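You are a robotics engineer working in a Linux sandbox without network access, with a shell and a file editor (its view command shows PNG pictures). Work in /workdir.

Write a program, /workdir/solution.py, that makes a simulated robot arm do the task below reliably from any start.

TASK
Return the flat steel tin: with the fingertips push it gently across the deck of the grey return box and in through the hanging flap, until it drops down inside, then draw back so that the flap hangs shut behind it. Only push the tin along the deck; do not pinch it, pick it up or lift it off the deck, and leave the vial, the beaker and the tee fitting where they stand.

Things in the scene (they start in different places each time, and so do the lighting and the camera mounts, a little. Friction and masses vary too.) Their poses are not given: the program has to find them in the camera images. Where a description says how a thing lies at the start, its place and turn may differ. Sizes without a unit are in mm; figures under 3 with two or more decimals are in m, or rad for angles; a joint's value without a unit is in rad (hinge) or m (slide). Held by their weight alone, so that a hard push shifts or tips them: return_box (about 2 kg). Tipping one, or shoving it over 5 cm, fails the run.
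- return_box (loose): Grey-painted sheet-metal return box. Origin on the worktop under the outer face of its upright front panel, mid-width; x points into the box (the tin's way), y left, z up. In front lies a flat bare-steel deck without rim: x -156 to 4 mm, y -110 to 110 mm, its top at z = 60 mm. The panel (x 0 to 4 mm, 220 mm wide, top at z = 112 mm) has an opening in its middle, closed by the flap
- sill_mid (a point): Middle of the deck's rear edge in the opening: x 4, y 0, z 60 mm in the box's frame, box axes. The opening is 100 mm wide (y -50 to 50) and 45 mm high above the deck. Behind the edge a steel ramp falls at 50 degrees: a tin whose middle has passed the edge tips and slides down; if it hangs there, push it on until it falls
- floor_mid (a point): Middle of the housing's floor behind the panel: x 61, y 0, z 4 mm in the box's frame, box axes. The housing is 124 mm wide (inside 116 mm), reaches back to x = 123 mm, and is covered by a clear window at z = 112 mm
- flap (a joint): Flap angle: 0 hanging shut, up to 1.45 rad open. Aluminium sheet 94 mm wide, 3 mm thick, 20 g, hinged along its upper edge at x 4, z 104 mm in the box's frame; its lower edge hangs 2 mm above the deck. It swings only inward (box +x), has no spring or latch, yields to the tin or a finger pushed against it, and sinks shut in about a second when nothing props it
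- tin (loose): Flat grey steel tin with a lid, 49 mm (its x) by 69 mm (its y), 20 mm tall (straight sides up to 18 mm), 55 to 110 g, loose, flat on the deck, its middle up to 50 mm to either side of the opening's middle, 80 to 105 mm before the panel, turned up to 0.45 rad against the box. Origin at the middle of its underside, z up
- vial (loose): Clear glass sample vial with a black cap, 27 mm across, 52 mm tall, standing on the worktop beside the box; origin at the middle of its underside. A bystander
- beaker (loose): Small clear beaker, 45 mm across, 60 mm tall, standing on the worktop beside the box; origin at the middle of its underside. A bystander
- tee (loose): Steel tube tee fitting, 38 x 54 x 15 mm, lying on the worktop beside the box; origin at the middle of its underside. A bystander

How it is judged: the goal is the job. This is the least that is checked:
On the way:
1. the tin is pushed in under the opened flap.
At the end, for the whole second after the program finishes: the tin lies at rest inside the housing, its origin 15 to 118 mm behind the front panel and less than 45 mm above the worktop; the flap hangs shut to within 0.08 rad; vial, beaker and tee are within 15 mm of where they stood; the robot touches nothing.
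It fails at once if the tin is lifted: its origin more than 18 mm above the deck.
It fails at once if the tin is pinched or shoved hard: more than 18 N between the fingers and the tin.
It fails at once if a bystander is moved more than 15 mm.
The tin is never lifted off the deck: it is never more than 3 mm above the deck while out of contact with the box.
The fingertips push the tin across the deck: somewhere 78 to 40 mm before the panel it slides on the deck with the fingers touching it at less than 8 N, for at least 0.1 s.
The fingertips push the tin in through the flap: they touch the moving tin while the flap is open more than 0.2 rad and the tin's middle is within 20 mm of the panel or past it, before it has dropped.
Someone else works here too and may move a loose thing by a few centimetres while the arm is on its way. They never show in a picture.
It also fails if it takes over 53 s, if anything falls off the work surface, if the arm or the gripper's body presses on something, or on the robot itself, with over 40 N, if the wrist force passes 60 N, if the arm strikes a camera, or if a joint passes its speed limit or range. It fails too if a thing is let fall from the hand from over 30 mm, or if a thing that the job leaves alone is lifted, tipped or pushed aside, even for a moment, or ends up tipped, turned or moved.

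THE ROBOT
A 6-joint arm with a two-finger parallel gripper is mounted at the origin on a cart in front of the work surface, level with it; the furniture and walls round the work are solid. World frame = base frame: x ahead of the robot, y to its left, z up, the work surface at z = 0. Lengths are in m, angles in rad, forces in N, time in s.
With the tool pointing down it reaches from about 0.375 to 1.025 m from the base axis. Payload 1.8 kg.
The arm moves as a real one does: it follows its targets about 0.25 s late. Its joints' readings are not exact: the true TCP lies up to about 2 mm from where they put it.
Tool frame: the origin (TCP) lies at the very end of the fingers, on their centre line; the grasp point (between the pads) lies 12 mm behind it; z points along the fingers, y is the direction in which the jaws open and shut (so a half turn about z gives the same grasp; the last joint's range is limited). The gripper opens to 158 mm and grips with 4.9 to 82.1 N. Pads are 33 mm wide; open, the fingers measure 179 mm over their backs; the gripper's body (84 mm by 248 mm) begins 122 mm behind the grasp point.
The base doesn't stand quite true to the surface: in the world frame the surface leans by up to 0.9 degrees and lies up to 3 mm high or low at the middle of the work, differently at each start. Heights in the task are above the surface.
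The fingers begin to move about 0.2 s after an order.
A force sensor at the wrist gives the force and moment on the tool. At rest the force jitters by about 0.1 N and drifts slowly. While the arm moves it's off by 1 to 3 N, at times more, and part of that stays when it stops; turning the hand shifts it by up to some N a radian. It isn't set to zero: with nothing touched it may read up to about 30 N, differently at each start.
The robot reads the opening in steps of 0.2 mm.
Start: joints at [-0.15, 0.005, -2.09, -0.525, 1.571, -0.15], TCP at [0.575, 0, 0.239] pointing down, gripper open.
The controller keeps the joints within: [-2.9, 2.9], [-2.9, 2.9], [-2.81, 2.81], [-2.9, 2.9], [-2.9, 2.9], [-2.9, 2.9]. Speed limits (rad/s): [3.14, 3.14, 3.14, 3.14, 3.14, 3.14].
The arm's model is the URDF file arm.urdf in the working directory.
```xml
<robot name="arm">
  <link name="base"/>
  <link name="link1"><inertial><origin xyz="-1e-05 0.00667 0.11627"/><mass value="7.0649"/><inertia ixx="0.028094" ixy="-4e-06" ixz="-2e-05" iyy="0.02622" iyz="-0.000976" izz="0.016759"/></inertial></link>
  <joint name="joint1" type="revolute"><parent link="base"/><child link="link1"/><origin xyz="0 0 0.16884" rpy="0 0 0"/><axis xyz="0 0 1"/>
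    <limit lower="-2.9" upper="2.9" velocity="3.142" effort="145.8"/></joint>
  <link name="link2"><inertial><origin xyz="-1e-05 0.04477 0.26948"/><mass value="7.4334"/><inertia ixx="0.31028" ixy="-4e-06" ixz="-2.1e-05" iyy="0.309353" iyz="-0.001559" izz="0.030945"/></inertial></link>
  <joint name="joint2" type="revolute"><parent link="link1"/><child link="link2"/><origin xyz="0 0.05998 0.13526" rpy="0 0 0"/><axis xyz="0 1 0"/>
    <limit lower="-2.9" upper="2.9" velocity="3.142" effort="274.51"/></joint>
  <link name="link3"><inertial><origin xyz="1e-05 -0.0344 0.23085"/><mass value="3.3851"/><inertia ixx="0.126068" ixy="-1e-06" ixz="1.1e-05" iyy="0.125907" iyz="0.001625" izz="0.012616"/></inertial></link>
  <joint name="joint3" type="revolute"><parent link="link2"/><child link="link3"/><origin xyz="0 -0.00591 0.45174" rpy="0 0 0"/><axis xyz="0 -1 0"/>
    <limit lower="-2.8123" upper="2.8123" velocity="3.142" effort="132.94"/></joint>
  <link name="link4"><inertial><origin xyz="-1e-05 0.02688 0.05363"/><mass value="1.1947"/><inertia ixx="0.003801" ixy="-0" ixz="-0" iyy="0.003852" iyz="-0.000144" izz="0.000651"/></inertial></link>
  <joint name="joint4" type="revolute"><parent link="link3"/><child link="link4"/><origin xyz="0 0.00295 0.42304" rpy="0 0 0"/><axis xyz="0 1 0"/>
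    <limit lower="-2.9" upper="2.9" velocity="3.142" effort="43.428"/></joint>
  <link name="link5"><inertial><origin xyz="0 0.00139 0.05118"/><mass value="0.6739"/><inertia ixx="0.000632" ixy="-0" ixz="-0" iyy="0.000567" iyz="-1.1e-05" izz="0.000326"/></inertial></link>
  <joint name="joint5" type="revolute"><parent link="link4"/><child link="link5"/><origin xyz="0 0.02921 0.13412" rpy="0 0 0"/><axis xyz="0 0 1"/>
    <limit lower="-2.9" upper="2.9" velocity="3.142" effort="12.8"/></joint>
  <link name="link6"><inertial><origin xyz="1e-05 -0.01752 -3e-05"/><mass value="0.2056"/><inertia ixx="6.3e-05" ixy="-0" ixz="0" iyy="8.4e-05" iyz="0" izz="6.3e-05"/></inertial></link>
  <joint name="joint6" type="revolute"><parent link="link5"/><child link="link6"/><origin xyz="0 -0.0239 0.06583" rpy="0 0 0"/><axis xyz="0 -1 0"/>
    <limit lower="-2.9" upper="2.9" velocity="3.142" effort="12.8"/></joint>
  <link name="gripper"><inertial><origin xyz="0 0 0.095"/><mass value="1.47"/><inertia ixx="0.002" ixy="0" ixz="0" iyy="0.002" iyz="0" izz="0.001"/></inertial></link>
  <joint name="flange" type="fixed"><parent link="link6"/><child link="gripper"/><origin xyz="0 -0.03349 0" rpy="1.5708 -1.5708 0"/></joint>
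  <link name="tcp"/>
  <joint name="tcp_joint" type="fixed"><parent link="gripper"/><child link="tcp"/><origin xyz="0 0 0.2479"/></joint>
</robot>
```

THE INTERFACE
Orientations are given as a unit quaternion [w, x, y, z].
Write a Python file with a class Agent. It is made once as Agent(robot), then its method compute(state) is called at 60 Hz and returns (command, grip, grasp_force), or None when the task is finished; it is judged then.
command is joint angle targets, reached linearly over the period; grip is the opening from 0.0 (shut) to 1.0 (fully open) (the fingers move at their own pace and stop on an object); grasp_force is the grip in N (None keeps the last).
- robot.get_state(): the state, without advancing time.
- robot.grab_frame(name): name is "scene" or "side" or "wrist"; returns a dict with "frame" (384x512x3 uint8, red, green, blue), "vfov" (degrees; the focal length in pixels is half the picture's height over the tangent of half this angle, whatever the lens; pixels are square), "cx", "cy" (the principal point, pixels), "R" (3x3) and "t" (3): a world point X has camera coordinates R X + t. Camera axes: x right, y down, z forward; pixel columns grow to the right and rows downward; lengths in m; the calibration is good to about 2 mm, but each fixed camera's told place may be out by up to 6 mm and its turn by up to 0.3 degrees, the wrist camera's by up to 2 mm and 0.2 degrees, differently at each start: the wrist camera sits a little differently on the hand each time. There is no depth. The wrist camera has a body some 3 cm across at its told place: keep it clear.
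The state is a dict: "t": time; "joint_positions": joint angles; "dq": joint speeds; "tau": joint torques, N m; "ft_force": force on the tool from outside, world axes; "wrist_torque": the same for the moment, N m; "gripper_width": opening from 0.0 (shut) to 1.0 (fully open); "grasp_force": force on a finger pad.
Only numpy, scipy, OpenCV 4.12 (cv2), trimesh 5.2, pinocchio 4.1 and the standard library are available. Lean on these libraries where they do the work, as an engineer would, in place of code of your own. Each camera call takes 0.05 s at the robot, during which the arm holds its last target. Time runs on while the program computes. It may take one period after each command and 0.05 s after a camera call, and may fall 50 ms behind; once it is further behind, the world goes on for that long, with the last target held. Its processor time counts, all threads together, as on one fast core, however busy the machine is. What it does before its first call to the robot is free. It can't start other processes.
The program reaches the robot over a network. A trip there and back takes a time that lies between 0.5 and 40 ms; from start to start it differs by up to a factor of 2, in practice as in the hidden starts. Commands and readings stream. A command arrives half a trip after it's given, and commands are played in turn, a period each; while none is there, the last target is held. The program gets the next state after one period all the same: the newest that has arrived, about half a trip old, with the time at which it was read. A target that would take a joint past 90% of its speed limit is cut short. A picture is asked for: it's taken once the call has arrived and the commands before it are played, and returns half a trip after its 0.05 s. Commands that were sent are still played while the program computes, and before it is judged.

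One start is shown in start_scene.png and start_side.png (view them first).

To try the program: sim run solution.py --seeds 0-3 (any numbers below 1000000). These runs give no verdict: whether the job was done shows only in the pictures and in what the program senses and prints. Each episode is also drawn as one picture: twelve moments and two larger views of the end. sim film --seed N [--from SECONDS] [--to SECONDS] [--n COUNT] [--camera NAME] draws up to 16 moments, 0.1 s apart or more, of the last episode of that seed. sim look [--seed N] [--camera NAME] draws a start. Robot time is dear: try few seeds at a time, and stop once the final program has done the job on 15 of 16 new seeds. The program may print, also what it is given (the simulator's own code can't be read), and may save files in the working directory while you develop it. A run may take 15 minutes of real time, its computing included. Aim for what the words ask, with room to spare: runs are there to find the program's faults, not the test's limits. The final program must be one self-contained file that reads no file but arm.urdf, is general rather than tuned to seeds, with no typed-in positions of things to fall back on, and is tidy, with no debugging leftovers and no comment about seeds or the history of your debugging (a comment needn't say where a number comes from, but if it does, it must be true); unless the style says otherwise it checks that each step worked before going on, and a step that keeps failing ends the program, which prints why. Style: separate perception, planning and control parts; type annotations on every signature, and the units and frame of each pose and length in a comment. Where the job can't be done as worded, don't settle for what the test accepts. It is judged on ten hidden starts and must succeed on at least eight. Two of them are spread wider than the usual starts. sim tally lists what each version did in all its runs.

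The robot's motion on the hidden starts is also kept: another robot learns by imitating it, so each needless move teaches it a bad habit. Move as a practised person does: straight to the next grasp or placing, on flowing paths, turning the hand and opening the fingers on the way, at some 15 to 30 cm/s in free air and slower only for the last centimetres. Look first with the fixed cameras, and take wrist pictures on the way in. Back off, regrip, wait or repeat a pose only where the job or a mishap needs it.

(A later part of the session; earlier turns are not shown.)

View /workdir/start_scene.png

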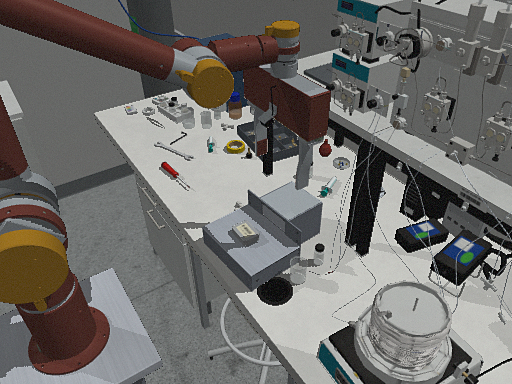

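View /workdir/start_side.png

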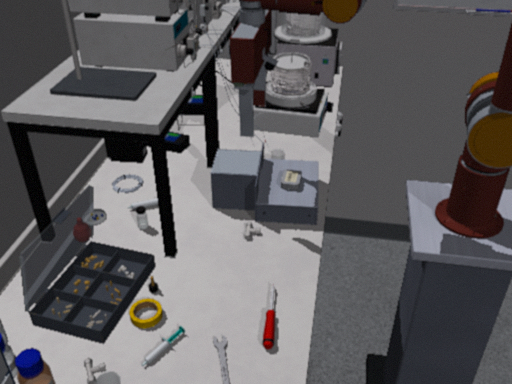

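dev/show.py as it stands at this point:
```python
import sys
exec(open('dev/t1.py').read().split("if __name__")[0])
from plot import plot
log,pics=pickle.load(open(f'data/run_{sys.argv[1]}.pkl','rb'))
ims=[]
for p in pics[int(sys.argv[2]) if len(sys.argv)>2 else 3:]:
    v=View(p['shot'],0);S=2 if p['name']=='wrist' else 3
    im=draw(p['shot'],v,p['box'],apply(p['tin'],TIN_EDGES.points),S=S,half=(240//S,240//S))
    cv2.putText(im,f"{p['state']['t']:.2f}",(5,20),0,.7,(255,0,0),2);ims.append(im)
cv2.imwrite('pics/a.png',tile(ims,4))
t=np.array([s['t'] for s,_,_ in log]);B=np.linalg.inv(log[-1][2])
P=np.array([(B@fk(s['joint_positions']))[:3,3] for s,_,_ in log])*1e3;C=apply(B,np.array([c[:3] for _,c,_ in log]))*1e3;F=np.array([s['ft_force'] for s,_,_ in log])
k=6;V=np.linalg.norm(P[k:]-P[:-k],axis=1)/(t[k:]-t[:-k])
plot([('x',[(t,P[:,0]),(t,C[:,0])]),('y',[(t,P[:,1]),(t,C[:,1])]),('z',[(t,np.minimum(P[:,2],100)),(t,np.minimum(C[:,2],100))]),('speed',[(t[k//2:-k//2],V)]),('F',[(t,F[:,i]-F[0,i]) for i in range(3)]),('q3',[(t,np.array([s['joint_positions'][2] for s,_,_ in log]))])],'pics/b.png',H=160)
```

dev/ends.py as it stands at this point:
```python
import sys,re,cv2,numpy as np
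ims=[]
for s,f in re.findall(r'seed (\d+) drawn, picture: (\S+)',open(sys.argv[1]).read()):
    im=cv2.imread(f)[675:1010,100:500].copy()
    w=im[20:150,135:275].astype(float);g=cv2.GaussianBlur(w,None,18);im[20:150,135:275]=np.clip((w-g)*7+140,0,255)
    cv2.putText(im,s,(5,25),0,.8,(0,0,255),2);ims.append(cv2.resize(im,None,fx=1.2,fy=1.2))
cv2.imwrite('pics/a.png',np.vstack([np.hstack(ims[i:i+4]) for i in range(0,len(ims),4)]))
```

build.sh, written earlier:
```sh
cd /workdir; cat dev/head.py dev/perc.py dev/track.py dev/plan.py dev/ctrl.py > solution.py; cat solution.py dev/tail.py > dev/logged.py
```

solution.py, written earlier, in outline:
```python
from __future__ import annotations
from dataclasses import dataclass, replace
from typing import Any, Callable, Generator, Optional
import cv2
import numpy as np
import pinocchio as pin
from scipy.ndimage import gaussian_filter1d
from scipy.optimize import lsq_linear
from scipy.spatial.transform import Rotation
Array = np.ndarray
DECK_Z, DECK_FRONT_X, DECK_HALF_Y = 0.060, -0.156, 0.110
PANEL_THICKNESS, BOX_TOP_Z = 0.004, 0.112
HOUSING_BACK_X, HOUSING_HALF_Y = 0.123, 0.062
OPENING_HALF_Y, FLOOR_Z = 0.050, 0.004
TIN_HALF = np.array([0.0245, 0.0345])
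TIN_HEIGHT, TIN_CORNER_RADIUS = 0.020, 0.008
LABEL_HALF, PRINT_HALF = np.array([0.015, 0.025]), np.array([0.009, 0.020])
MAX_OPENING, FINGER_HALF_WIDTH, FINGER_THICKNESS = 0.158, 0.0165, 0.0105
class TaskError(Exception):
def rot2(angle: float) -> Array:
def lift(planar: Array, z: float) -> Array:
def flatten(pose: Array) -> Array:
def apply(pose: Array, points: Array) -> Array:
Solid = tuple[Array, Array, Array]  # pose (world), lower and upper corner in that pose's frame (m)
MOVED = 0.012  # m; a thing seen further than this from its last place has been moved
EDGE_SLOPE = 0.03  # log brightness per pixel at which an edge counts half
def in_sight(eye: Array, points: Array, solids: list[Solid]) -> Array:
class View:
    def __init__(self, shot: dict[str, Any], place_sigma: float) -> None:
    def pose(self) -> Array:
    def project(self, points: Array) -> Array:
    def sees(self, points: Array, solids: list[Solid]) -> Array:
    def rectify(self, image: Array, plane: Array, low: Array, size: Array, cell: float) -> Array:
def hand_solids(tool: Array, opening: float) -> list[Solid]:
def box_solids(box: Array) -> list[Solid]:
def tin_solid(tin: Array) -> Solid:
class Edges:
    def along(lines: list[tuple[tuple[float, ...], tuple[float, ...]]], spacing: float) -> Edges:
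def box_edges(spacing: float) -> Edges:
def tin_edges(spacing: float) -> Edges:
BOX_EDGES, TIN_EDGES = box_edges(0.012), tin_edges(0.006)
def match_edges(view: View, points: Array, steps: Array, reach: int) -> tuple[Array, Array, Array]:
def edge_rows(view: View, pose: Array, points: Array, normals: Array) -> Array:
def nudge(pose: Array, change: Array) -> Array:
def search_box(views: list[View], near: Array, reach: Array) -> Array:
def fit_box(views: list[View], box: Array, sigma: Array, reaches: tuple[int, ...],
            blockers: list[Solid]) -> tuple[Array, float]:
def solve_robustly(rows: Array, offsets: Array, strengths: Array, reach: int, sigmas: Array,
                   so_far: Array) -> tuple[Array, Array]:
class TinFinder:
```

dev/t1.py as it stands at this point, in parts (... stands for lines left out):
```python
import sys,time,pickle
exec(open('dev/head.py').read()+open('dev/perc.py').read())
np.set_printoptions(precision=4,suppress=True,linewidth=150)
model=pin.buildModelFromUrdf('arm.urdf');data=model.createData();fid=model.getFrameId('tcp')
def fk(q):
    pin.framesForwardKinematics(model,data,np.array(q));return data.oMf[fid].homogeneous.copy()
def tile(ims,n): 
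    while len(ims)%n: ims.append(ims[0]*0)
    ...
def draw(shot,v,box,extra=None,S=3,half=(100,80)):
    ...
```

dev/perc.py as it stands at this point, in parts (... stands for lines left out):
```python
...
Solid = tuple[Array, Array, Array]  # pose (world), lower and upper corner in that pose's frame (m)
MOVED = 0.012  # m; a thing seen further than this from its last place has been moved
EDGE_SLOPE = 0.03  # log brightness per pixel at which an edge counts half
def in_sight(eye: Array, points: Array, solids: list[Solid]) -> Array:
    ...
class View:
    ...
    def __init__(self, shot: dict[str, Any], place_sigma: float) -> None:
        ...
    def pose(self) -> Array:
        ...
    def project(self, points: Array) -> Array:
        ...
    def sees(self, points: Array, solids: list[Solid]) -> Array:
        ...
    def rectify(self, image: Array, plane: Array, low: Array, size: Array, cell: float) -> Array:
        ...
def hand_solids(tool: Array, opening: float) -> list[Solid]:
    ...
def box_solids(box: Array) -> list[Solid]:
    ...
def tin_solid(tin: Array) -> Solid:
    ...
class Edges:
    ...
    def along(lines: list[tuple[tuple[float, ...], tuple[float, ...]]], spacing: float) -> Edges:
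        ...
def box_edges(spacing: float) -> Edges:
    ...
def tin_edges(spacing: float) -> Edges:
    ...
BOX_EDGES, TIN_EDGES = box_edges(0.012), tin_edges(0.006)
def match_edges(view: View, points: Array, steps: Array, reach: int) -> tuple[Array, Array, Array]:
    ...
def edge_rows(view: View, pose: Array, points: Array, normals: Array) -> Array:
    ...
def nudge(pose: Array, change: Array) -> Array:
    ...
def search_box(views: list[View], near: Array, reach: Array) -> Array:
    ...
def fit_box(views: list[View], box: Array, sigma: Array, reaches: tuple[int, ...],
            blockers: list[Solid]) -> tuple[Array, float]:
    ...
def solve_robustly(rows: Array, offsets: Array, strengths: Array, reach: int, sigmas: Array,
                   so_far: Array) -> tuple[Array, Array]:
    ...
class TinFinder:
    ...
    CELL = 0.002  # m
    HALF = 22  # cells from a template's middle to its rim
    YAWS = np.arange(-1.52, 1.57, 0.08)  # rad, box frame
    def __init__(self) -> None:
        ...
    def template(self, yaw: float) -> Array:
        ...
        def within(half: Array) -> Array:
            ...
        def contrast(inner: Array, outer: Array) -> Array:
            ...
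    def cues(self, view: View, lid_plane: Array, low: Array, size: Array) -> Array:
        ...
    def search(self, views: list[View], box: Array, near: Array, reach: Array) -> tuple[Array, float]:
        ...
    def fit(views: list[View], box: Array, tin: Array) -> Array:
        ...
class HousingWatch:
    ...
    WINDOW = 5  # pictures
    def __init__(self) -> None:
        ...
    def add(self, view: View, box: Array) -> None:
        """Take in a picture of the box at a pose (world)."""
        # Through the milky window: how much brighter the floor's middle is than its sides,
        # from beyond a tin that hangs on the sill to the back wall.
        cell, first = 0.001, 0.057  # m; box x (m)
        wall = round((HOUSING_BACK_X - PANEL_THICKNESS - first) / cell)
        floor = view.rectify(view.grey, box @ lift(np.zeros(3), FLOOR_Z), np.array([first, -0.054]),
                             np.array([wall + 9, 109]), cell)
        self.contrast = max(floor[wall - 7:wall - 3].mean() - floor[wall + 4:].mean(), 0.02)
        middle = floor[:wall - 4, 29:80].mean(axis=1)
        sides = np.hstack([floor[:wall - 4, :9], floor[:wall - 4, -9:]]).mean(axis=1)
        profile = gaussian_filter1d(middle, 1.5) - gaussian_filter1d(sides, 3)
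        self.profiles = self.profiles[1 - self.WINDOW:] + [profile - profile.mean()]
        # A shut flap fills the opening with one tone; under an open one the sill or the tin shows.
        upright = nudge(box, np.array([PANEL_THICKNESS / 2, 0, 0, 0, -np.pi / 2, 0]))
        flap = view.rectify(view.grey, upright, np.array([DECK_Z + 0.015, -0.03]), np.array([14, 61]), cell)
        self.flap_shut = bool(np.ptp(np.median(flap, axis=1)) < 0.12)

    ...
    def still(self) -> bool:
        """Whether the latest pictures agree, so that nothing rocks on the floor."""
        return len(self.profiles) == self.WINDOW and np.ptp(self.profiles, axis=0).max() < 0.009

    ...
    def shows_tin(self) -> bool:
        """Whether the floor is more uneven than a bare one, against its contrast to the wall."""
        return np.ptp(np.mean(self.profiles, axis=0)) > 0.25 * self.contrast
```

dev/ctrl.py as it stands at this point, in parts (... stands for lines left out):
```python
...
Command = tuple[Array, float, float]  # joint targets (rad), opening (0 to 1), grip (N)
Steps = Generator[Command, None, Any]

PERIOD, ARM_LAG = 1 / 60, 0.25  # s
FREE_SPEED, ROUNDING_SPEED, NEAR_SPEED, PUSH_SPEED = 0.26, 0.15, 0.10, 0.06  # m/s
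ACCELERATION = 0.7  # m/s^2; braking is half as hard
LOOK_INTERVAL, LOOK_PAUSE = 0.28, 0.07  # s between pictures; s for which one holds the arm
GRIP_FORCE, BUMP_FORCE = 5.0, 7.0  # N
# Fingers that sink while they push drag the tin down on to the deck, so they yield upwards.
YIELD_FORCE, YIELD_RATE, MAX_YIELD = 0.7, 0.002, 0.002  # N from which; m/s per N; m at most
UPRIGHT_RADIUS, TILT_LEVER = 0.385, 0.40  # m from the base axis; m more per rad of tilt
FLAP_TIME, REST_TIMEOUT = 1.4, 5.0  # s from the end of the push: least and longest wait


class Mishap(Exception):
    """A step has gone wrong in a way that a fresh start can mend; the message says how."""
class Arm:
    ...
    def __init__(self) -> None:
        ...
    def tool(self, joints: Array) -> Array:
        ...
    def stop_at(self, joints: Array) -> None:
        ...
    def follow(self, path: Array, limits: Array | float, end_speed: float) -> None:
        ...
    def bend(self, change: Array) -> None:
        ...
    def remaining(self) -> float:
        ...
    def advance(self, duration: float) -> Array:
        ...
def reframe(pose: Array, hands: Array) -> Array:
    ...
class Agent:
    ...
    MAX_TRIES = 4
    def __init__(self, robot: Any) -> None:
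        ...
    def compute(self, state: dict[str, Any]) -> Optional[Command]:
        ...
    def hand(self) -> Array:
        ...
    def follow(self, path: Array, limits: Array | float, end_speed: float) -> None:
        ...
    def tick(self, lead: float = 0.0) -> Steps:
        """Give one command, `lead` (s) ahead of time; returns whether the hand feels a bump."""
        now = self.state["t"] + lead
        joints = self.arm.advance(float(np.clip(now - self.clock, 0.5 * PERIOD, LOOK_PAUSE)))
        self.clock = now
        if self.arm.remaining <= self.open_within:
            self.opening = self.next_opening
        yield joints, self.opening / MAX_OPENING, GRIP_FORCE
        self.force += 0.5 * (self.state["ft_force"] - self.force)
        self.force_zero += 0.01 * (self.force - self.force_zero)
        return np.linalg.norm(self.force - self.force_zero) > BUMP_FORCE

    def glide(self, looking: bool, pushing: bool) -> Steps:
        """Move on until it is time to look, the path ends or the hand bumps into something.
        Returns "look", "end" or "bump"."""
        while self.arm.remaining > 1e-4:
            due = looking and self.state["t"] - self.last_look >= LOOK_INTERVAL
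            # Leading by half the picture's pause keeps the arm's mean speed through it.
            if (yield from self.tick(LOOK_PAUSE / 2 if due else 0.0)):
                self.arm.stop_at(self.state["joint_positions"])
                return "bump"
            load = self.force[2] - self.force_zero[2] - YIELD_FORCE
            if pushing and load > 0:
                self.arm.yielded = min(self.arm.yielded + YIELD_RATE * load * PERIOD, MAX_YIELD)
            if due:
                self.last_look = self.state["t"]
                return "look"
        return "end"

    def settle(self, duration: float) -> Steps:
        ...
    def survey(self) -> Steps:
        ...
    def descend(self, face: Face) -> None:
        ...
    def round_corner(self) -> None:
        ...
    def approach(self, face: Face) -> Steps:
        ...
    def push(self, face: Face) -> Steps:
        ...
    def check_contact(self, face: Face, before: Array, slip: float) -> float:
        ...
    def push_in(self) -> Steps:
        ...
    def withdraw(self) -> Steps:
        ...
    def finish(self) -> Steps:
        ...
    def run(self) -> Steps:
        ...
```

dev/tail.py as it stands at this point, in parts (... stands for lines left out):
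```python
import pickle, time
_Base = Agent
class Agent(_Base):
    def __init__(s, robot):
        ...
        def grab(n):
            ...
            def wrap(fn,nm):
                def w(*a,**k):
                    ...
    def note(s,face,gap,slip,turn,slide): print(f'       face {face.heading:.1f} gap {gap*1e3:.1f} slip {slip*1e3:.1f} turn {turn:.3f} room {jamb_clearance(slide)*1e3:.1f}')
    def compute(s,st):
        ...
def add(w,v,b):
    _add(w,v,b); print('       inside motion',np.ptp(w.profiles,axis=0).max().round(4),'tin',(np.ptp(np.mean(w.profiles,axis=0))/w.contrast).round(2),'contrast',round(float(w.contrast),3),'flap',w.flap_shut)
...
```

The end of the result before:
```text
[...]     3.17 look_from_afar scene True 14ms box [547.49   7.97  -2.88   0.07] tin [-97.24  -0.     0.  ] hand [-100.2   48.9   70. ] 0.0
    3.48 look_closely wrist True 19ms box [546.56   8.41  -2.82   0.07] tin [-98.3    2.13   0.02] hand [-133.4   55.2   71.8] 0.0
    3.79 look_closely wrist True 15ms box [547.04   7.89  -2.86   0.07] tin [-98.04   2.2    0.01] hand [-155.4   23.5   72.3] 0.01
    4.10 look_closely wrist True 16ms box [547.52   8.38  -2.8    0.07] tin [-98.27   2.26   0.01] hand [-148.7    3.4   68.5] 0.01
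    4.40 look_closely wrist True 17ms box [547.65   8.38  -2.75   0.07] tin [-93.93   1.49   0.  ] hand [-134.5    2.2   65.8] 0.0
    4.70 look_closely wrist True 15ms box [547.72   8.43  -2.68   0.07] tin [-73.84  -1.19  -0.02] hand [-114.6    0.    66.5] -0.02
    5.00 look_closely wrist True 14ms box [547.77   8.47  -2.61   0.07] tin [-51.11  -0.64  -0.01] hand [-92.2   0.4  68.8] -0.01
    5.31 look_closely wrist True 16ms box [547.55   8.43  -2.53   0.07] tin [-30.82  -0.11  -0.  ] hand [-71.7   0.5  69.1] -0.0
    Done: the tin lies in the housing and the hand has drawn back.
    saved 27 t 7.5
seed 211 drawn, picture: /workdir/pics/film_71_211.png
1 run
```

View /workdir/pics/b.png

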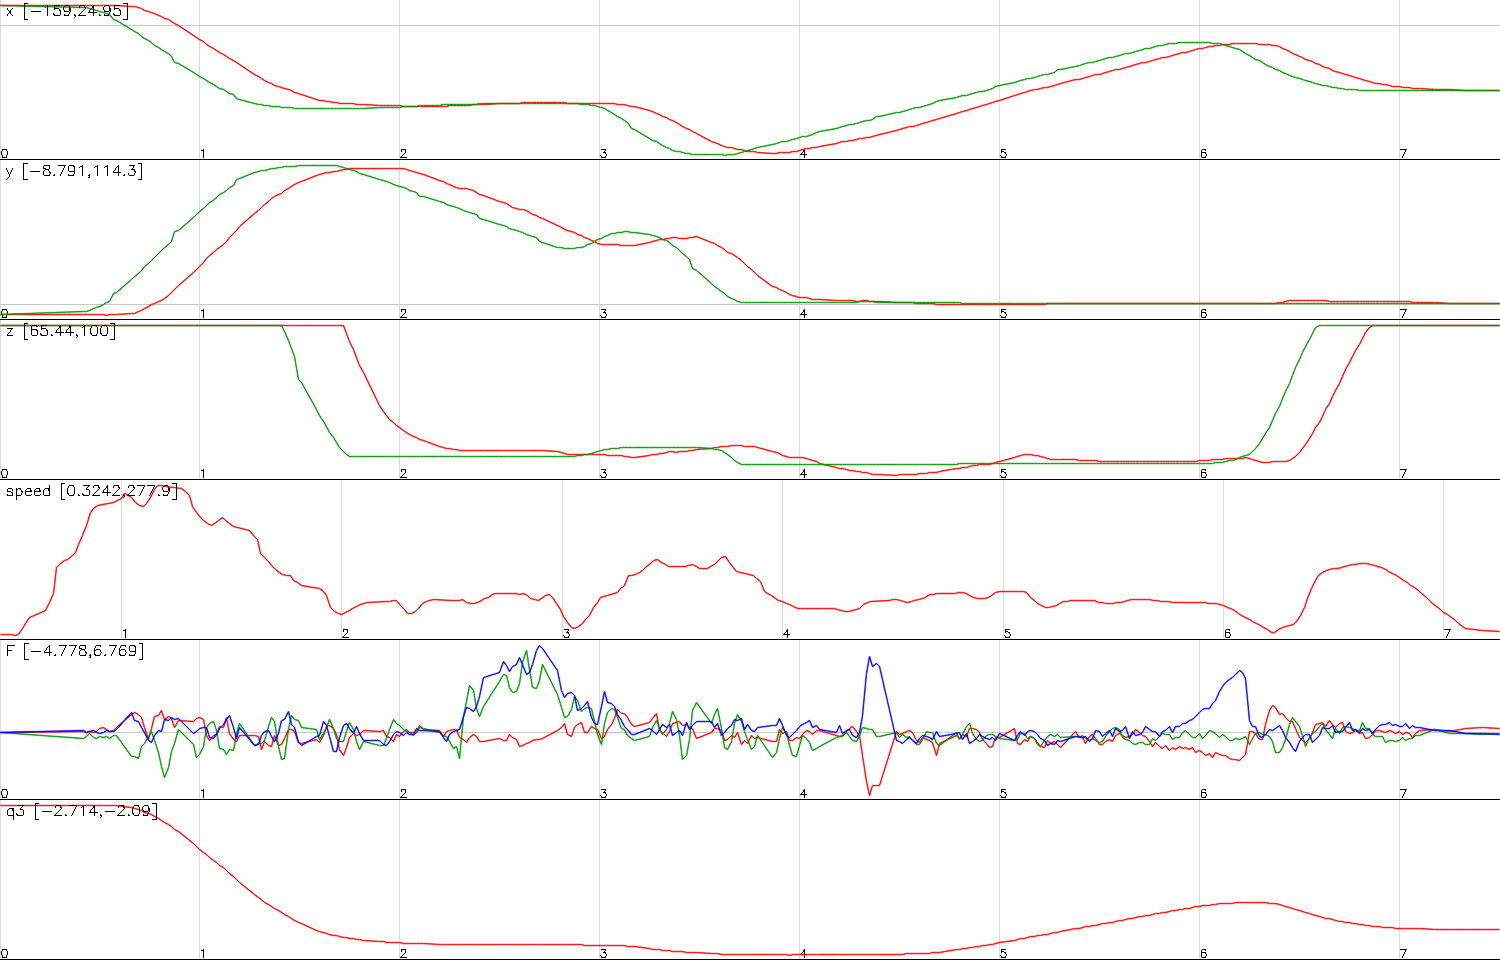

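```bash
cd /workdir; cat > dev/t18.py <<'E'
import sys;sys.path.insert(0,'.')
from solution import *
import pickle
a=Arm()
def prof(v,box,w):
    cell, first = 0.001, 0.057;wall=62
    f=v.rectify(v.log_rgb,box@lift(np.zeros(3),FLOOR_Z),np.array([first,-.054]),np.array([wall+9,109]),cell)
    g=f.mean(2);c=g[wall-7:wall-3].mean()-g[wall+4:].mean();f=f@np.array(w)
    m=f[:wall-4,34:75].mean(1);s=np.hstack([f[:wall-4,:9],f[:wall-4,-9:]]).mean(1)
    return gaussian_filter1d(m,1.5)-gaussian_filter1d(s,3),c
for k,sl in [(k,slice(-5,None)) for k in (3,4,5,6,11,12,13,14,15,16,17,18,19,24,25,26,27)]+[(9,slice(11,16)),(10,slice(-16,-11)),(11,slice(-12,-7))]:
  log,pics=pickle.load(open(f'data/run_{k}.pkl','rb'));o=[]
  for w in([1/3]*3,[0,0,1],[.4,.6,-1]):
    P=[prof(View(p['shot'],0),p['box'] if p['box'][0,3] else pics[-1]['box'],w) for p in pics[sl] if p['name']=='wrist']
    c=np.mean([x[1] for x in P]);o.append(np.ptp(np.mean([x[0] for x in P],0))/c)
  print(k,'neg' if sl.stop else 'pos',np.round(o,2),round(c,3))
E
python dev/t18.py
```

```text
3 pos [0.45 0.6  0.27] 0.148
4 pos [0.48 0.56 0.47] 0.052
5 pos [0.73 0.76 0.27] 0.045
6 pos [0.88 0.86 0.08] 0.104
11 pos [0.56 0.84 0.65] 0.047
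12 pos [0.38 0.56 0.49] 0.105
13 pos [0.54 0.64 0.19] 0.144
14 pos [0.45 0.61 0.47] 0.068
15 pos [0.44 0.58 0.23] 0.111
16 pos [0.42 0.72 0.6 ] 0.072
17 pos [1.05 1.03 0.16] 0.079
18 pos [0.81 0.81 0.06] 0.076
19 pos [0.46 0.55 0.19] 0.12
24 pos [0.73 0.78 0.13] 0.087
25 pos [0.44 0.62 0.35] 0.088
26 pos [0.29 0.4  0.22] 0.101
27 pos [0.41 0.61 0.38] 0.085
9 neg [0.05 0.07 0.03] 0.149
10 neg [0.2  0.28 0.34] 0.045
11 neg [0.21 0.22 0.24] 0.047
```

```bash
cd /workdir; python - <<'E'
def rep(s,a,b):
    assert a in s,a; return s.replace(a,b)
s=open('dev/perc.py').read()
s=rep(s,"floor = view.rectify(view.grey,","floor = view.rectify(view.log_rgb,")
s=rep(s,"29:80].mean","34:75].mean")
s=rep(s,"profile = gaussian_filter1d(middle, 1.5) - gaussian_filter1d(sides, 3)","profile = gaussian_filter1d(middle, 1.5, axis=0) - gaussian_filter1d(sides, 3, axis=0)")
s=rep(s,"profile - profile.mean()]","profile - profile.mean(axis=0)]")
s=rep(s,"        return len(self.profiles) == self.WINDOW and np.ptp(self.profiles, axis=0).max() < 0.009","        change = np.ptp(np.mean(self.profiles, axis=2), axis=0).max()\n        return len(self.profiles) == self.WINDOW and change < 0.009")
s=rep(s,'''against its contrast to the wall."""
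        return np.ptp(np.mean(self.profiles, axis=0)) > 0.25 * self.contrast''','''against its contrast to the wall.
        In blue the tin's cream label, its print and its shaded sides are all darker than the floor."""
        return np.ptp(np.mean(self.profiles, axis=0)[:, 2]) > 0.29 * self.contrast''')
open('dev/perc.py','w').write(s)
s=open('dev/ctrl.py').read()
s=rep(s,"= 0.7, 0.002, 0.002","= 0.7, 0.004, 0.0035")
s=rep(s,"GRIP_FORCE, BUMP_FORCE = 5.0, 7.0  # N","GRIP_FORCE, BUMP_FORCE, JAM_FORCE = 5.0, 6.0, 10.0  # N; the hand stops at a bump, or pushing at a jam")
s=rep(s,"returns whether the hand feels a bump.","returns the force the hand feels (world, N).")
s=rep(s,"        return np.linalg.norm(self.force - self.force_zero) > BUMP_FORCE","        return self.force - self.force_zero")
s=rep(s,"            if (yield from self.tick(LOOK_PAUSE / 2 if due else 0.0)):\n","            felt = yield from self.tick(LOOK_PAUSE / 2 if due else 0.0)\n            if np.linalg.norm(felt) > (JAM_FORCE if pushing else BUMP_FORCE):\n")
s=rep(s,"load = self.force[2] - self.force_zero[2] - YIELD_FORCE","load = felt[2] - YIELD_FORCE")
s=s.replace("5.0, 6.0, 10.0","5.0, 7.0, 10.0")
open('dev/ctrl.py','w').write(s)
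s=open('dev/tail.py').read()
s=s.replace("np.ptp(w.profiles,axis=0).max().round(4)","np.ptp(np.mean(w.profiles,axis=2),axis=0).max().round(4)").replace("np.ptp(np.mean(w.profiles,axis=0))/","np.ptp(np.mean(w.profiles,axis=0)[:,2])/")
open('dev/tail.py','w').write(s)
E
sh dev/build.sh; for s in 211 200 212; do sim run dev/logged.py --seeds $s | grep -B1 -E "peaks|Done|Back|Stop|hang"; done; python dev/show.py 28
```

View /workdir/pics/b.png

```text
seed 211: ran (8.86 s, 0.23 s of it while the program computed)
  peaks (forces smoothed over 0.04 s; joint_speed as a share of its limit): {'wrist_N': 5.93, 'joint_speed': 0.32}
--
           inside motion 0.004 tin 0.59 contrast 0.086 flap True
    Done: the tin lies in the housing and the hand has drawn back.
seed 200: ran (6.67 s, 0.25 s of it while the program computed)
  peaks (forces smoothed over 0.04 s; joint_speed as a share of its limit): {'wrist_N': 3.69, 'joint_speed': 0.34}
--
           inside motion 0.004 tin 0.4 contrast 0.101 flap True
    Done: the tin lies in the housing and the hand has drawn back.
seed 212: ran (7.7 s, 0.22 s of it while the program computed)
  peaks (forces smoothed over 0.04 s; joint_speed as a share of its limit): {'wrist_N': 4.99, 'joint_speed': 0.27}
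--
           inside motion 0.0033 tin 0.8 contrast 0.038 flap True
    Done: the tin lies in the housing and the hand has drawn back.
```

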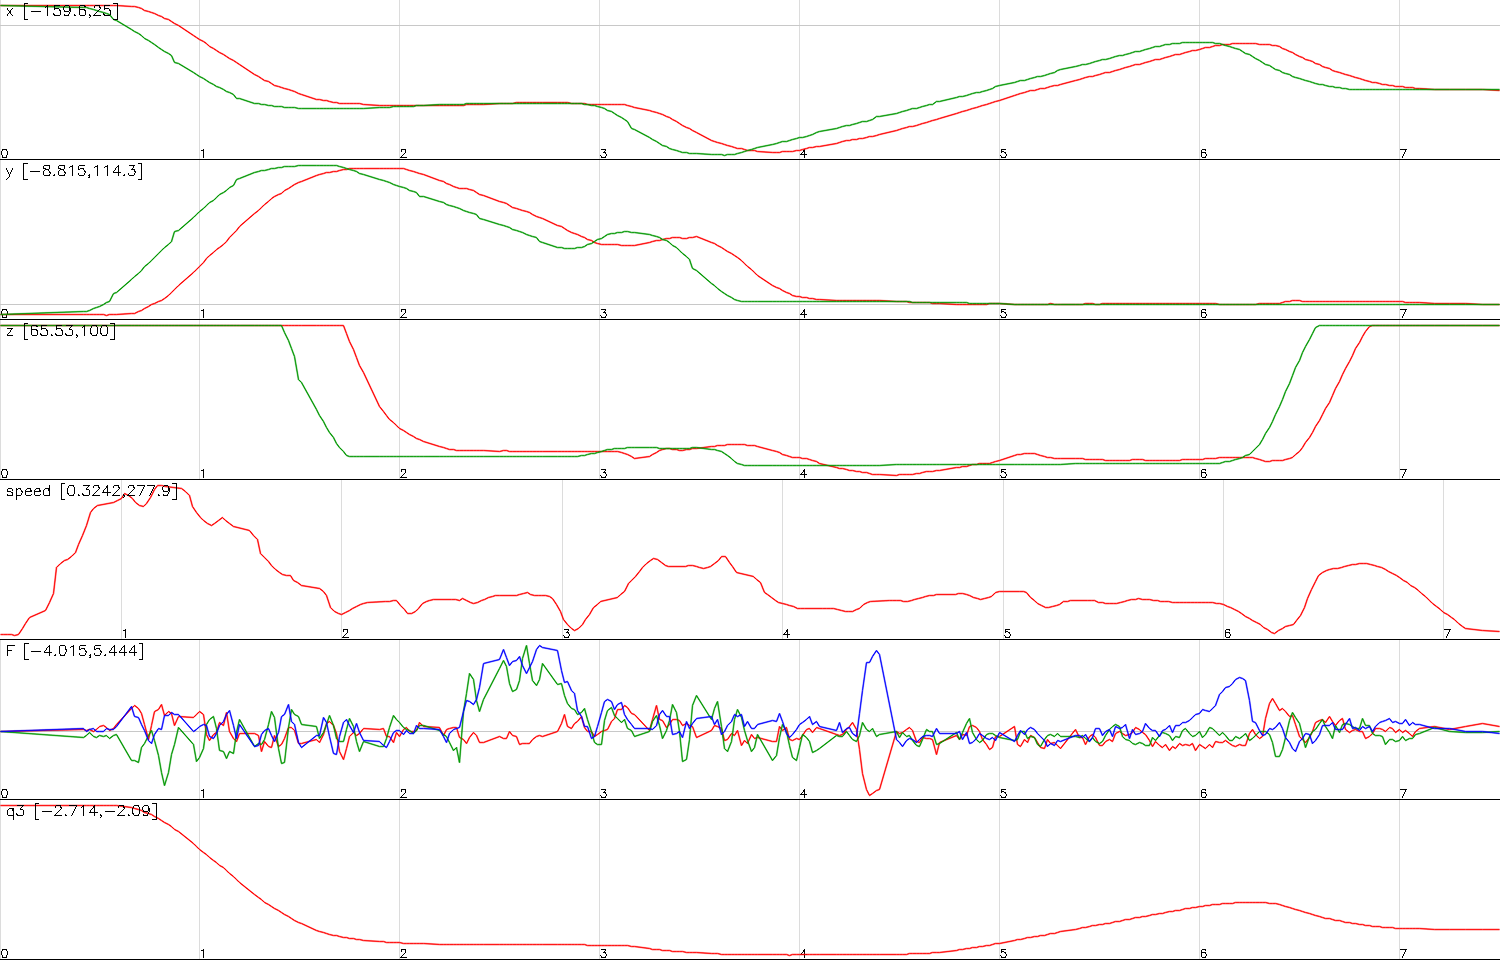

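```bash
cd /workdir; awk 'length>110{print FNR": "length}' solution.py; python - <<'E'
import ast,re
src=open('solution.py').read();t=ast.parse(src)
for n in ast.walk(t):
    if isinstance(n,ast.FunctionDef):
        if n.returns is None or any(a.annotation is None and a.arg!='self' for a in n.args.args): print('unannotated',n.name)
names={n.id for n in ast.walk(t) if isinstance(n,ast.Name) and n.id.isupper()}|{n.name for n in ast.walk(t) if isinstance(n,ast.FunctionDef)}
print('unused',[n for n in names if len(re.findall(r'\b'+n+r'\b',src))<2]); print(re.findall(r'.*(?:seed|debug|dev:).*',src))
E
sim run solution.py --seeds 300-307 > out5.txt; sim run solution.py --seeds 308-315 >> out5.txt; grep -vE "printed|picture" out5.txt | sed 's/peaks.*: {/{/' | paste -sd' ' | sed 's/seed /\nseed /g' | cut -c1-260; python dev/ends.py out5.txt
```

View /workdir/pics/a.png

```text
unused ['compute']
[]

seed 300: ran (9.35 s, 0.23 s of it while the program computed)   {'wrist_N': 3.44, 'joint_speed': 0.28}     Done: the tin lies in the housing and the hand has drawn back. 
seed 301: ran (6.84 s, 0.23 s of it while the program computed)   {'wrist_N': 3.01, 'joint_speed': 0.36}     Done: the tin lies in the housing and the hand has drawn back. 
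seed 302: ran (8.07 s, 0.23 s of it while the program computed)   {'wrist_N': 3.61, 'joint_speed': 0.33}     Done: the tin lies in the housing and the hand has drawn back. 
seed 303: ran (7.16 s, 0.23 s of it while the program computed)   {'wrist_N': 2.23, 'joint_speed': 0.33}     Done: the tin lies in the housing and the hand has drawn back. 
seed 304: ran (7.32 s, 0.24 s of it while the program computed)   {'wrist_N': 2.63, 'joint_speed': 0.27}     Done: the tin lies in the housing and the hand has drawn back. 
seed 305: ran (7.08 s, 0.23 s of it while the program computed)   {'wrist_N': 2.44, 'joint_speed': 0.33}     Done: the tin lies in the housing and the hand has drawn back. 
seed 306: ran (7.5 s, 0.23 s of it while the program computed)   {'wrist_N': 2.39, 'joint_speed': 0.31}     Done: the tin lies in the housing and the hand has drawn back. 
seed 307: ran (18.36 s, 0.35 s of it while the program computed)   {'wrist_N': 3.19, 'joint_speed': 0.4}     The tin seems to hang in the opening; pushing it on.     Stopped: even after a second push the tin is not seen inside with the flap shut. 8 run 
seed 308: ran (8.52 s, 0.22 s of it while the program computed)   {'wrist_N': 3.13, 'joint_speed': 0.34}     Done: the tin lies in the housing and the hand has drawn back. 
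seed 309: ran (6.87 s, 0.23 s of it while the program computed)   {'wrist_N': 2.83, 'joint_speed': 0.33}     Done: the tin lies in the housing and the hand has drawn back. 
seed 310: ran (7.84 s, 0.22 s of it while the program computed)   {'wrist_N': 2.41, 'joint_speed': 0.34}     Done: the tin lies in the housing and the hand has drawn back. 
seed 311: ran (7.19 s, 0.23 s of it while the program computed)   {'wrist_N': 2.81, 'joint_speed': 0.33}     Done: the tin lies in the housing and the hand has drawn back. 
seed 312: ran (7.02 s, 0.22 s of it while the program computed)   {'wrist_N': 2.78, 'joint_speed': 0.27}     Done: the tin lies in the housing and the hand has drawn back. 
seed 313: ran (6.76 s, 0.23 s of it while the program computed)   {'wrist_N': 2.77, 'joint_speed': 0.36}     Done: the tin lies in the housing and the hand has drawn back. 
seed 314: ran (7.44 s, 0.23 s of it while the program computed)   {'wrist_N': 2.71, 'joint_speed': 0.28}     Done: the tin lies in the housing and the hand has drawn back. 
seed 315: ran (6.75 s, 0.21 s of it while the program computed)   {'wrist_N': 2.83, 'joint_speed': 0.33}     Done: the tin lies in the housing and the hand has drawn back. 8 run
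```

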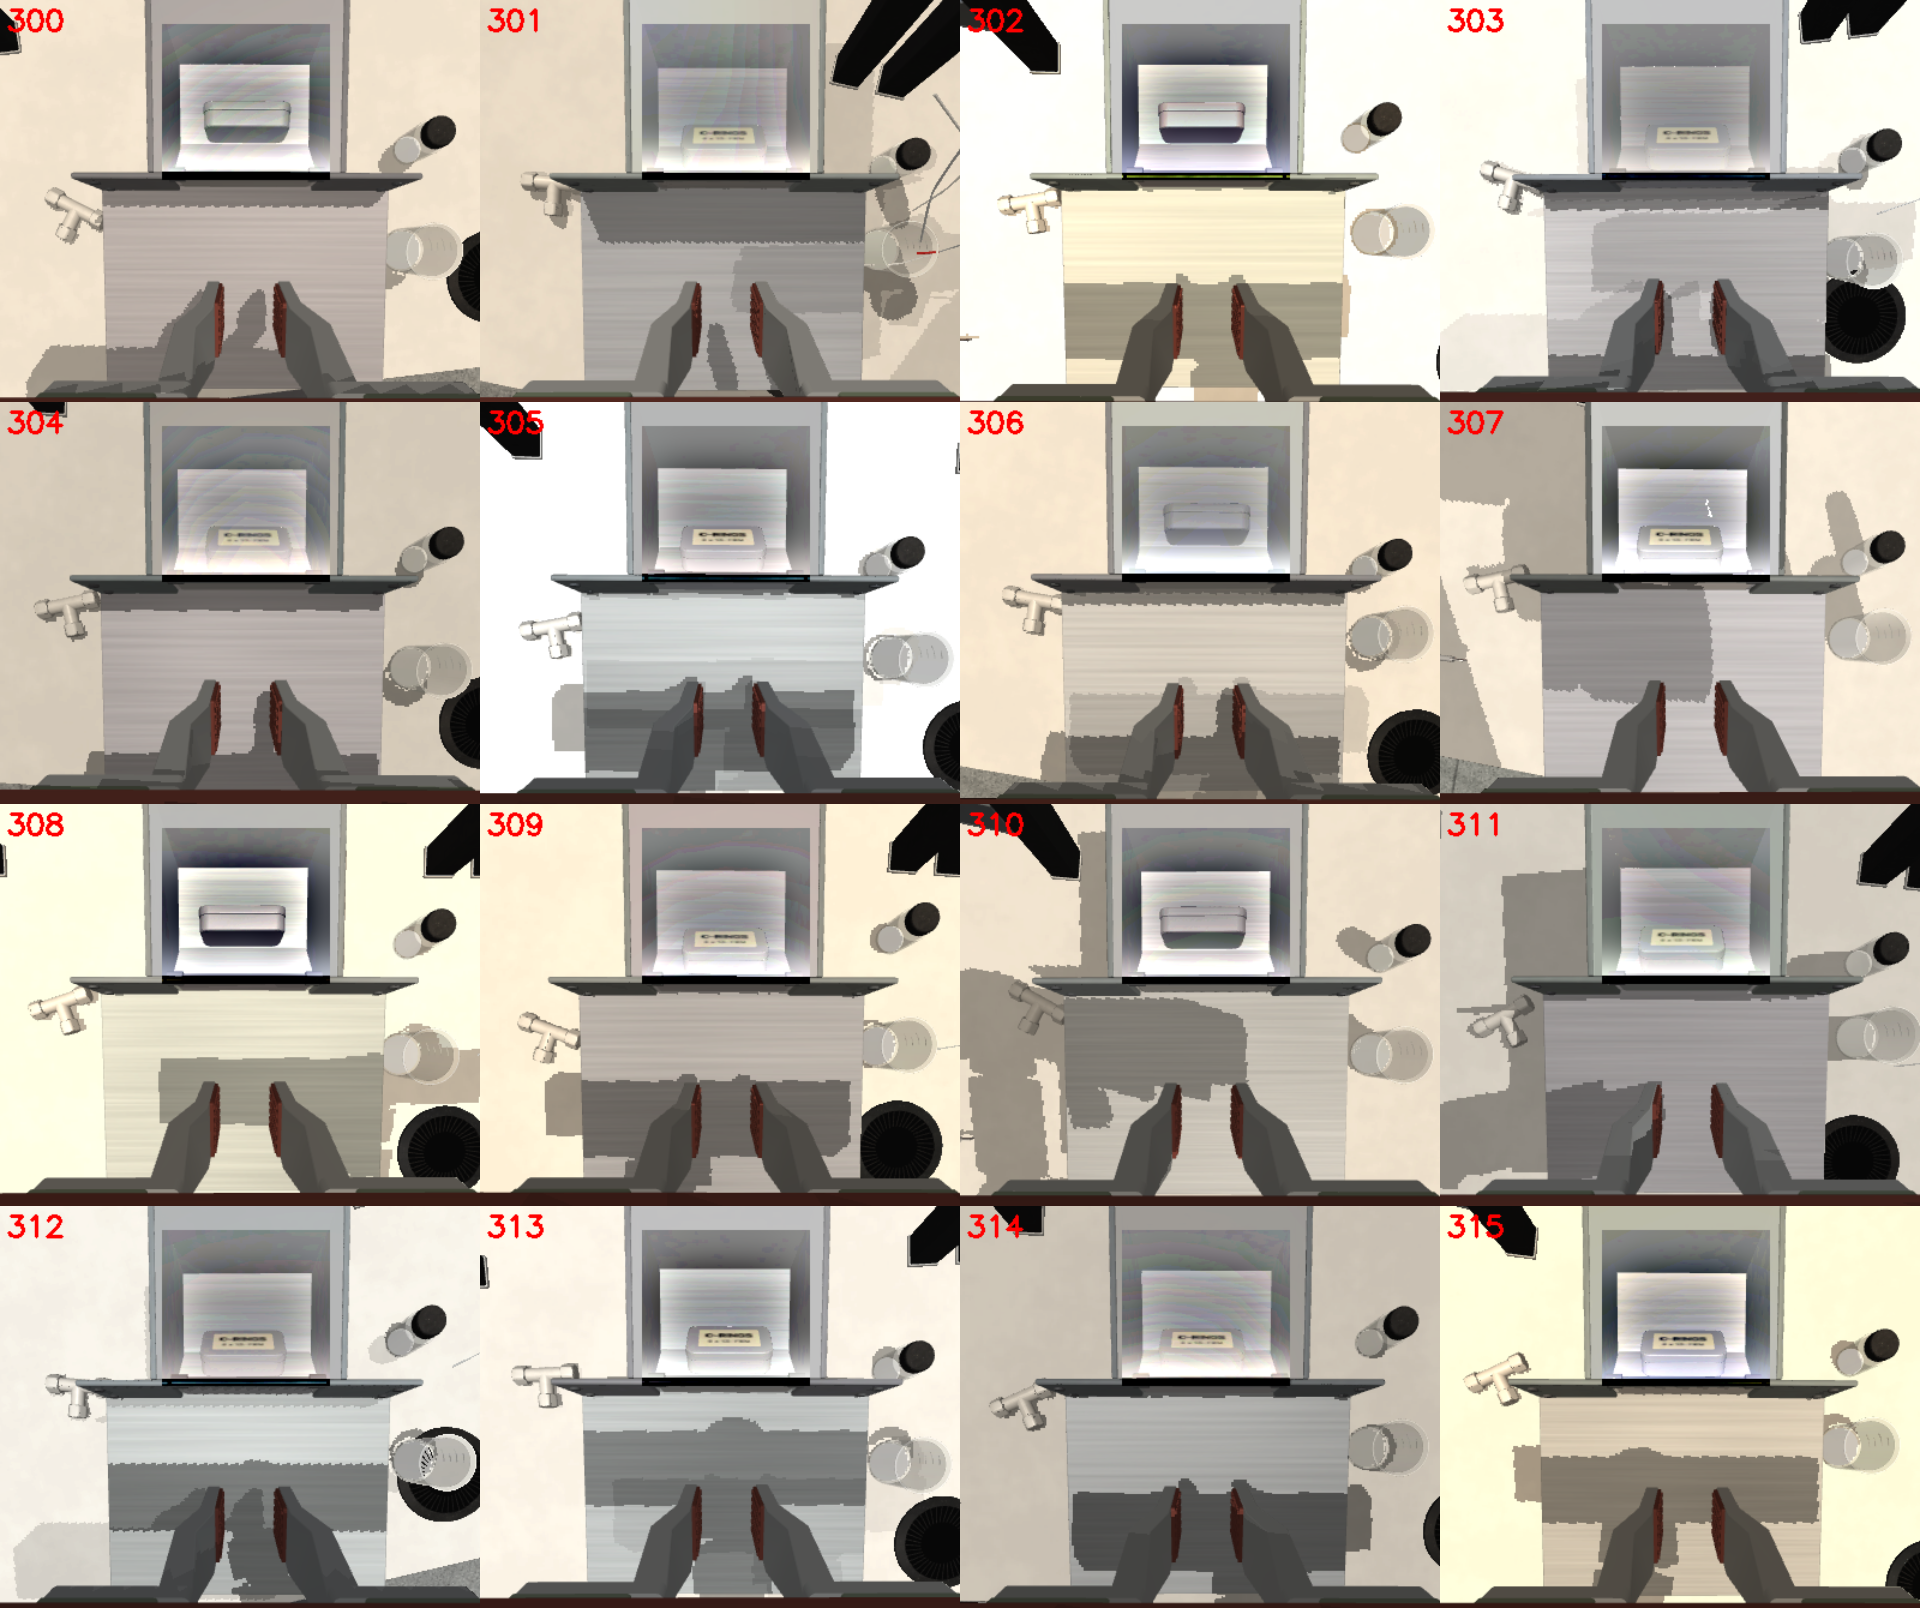

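```bash
cd /workdir; sim run dev/logged.py --seeds 307 | grep -E "inside|saved" | sed -n '1,8p;$p'; cat > dev/t19.py <<'E'
import sys;sys.path.insert(0,'.')
from solution import *
import pickle,glob
np.set_printoptions(precision=2,suppress=True,linewidth=200)
ims=[]
for k,i in [(31,-1),(31,25),(28,-1),(29,-1),(30,-1),(9,13),(9,-7),(10,-13),(11,-9)]+[(k,-1) for k in (3,4,5,6,12,13,14,15,16,17,18,19,24,26)]:
    log,pics=pickle.load(open(f'data/run_{k}.pkl','rb'));p=pics[i];v=View(p['shot'],2e-4);b=pics[-1]['box']
    b,_=fit_box([v],b,np.array([0.005, 0.005, 0.0002, 0.0007, 0.0007, 0.05]),(3,2),[])
    up=nudge(b,np.array([.002,0,0,0,-np.pi/2,0]))
    f=v.rectify(v.grey,up,np.array([.075,-.03]),np.array([14,60]),.001)
    print(k,i,np.ptp(np.median(f,axis=1)).round(2),np.array([np.ptp(np.median(s,axis=1)) for s in np.split(f,4,axis=1)]))
    if len(ims)<9: ims.append((255*(v.rectify(p['shot']['frame'][...,::-1].copy(),up,np.array([.03,-.08]),np.array([330,530]),.0003)[::-1]/255)**.6).astype(np.uint8))
cv2.imwrite('pics/a.png',np.vstack([np.hstack(ims[i:i+3]) for i in (0,3,6)]))
E
python dev/t19.py
```

View /workdir/pics/a.png

```text
        pickle.dump((s.log,s.pics),f); f.close(); print('saved',k,'t',st['t'])
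           inside motion 0.0 tin 0.52 contrast 0.12 flap False
           inside motion 0.003 tin 0.53 contrast 0.119 flap False
           inside motion 0.0031 tin 0.53 contrast 0.12 flap False
           inside motion 0.0031 tin 0.52 contrast 0.121 flap False
           inside motion 0.0031 tin 0.52 contrast 0.12 flap False
           inside motion 0.0038 tin 0.52 contrast 0.12 flap False
           inside motion 0.0038 tin 0.51 contrast 0.12 flap False
    Stopped: even after a second push the tin is not seen inside with the flap shut.
Traceback (most recent call last):
  File "/workdir/dev/t19.py", line 7, in <module>
    log,pics=pickle.load(open(f'data/run_{k}.pkl','rb'));p=pics[i];v=View(p['shot'],2e-4);b=pics[-1]['box']
             ~~~~~~~~~~~^^^^^^^^^^^^^^^^^^^^^^^^^^^^^^^^
_pickle.UnpicklingError: pickle data was truncated
```

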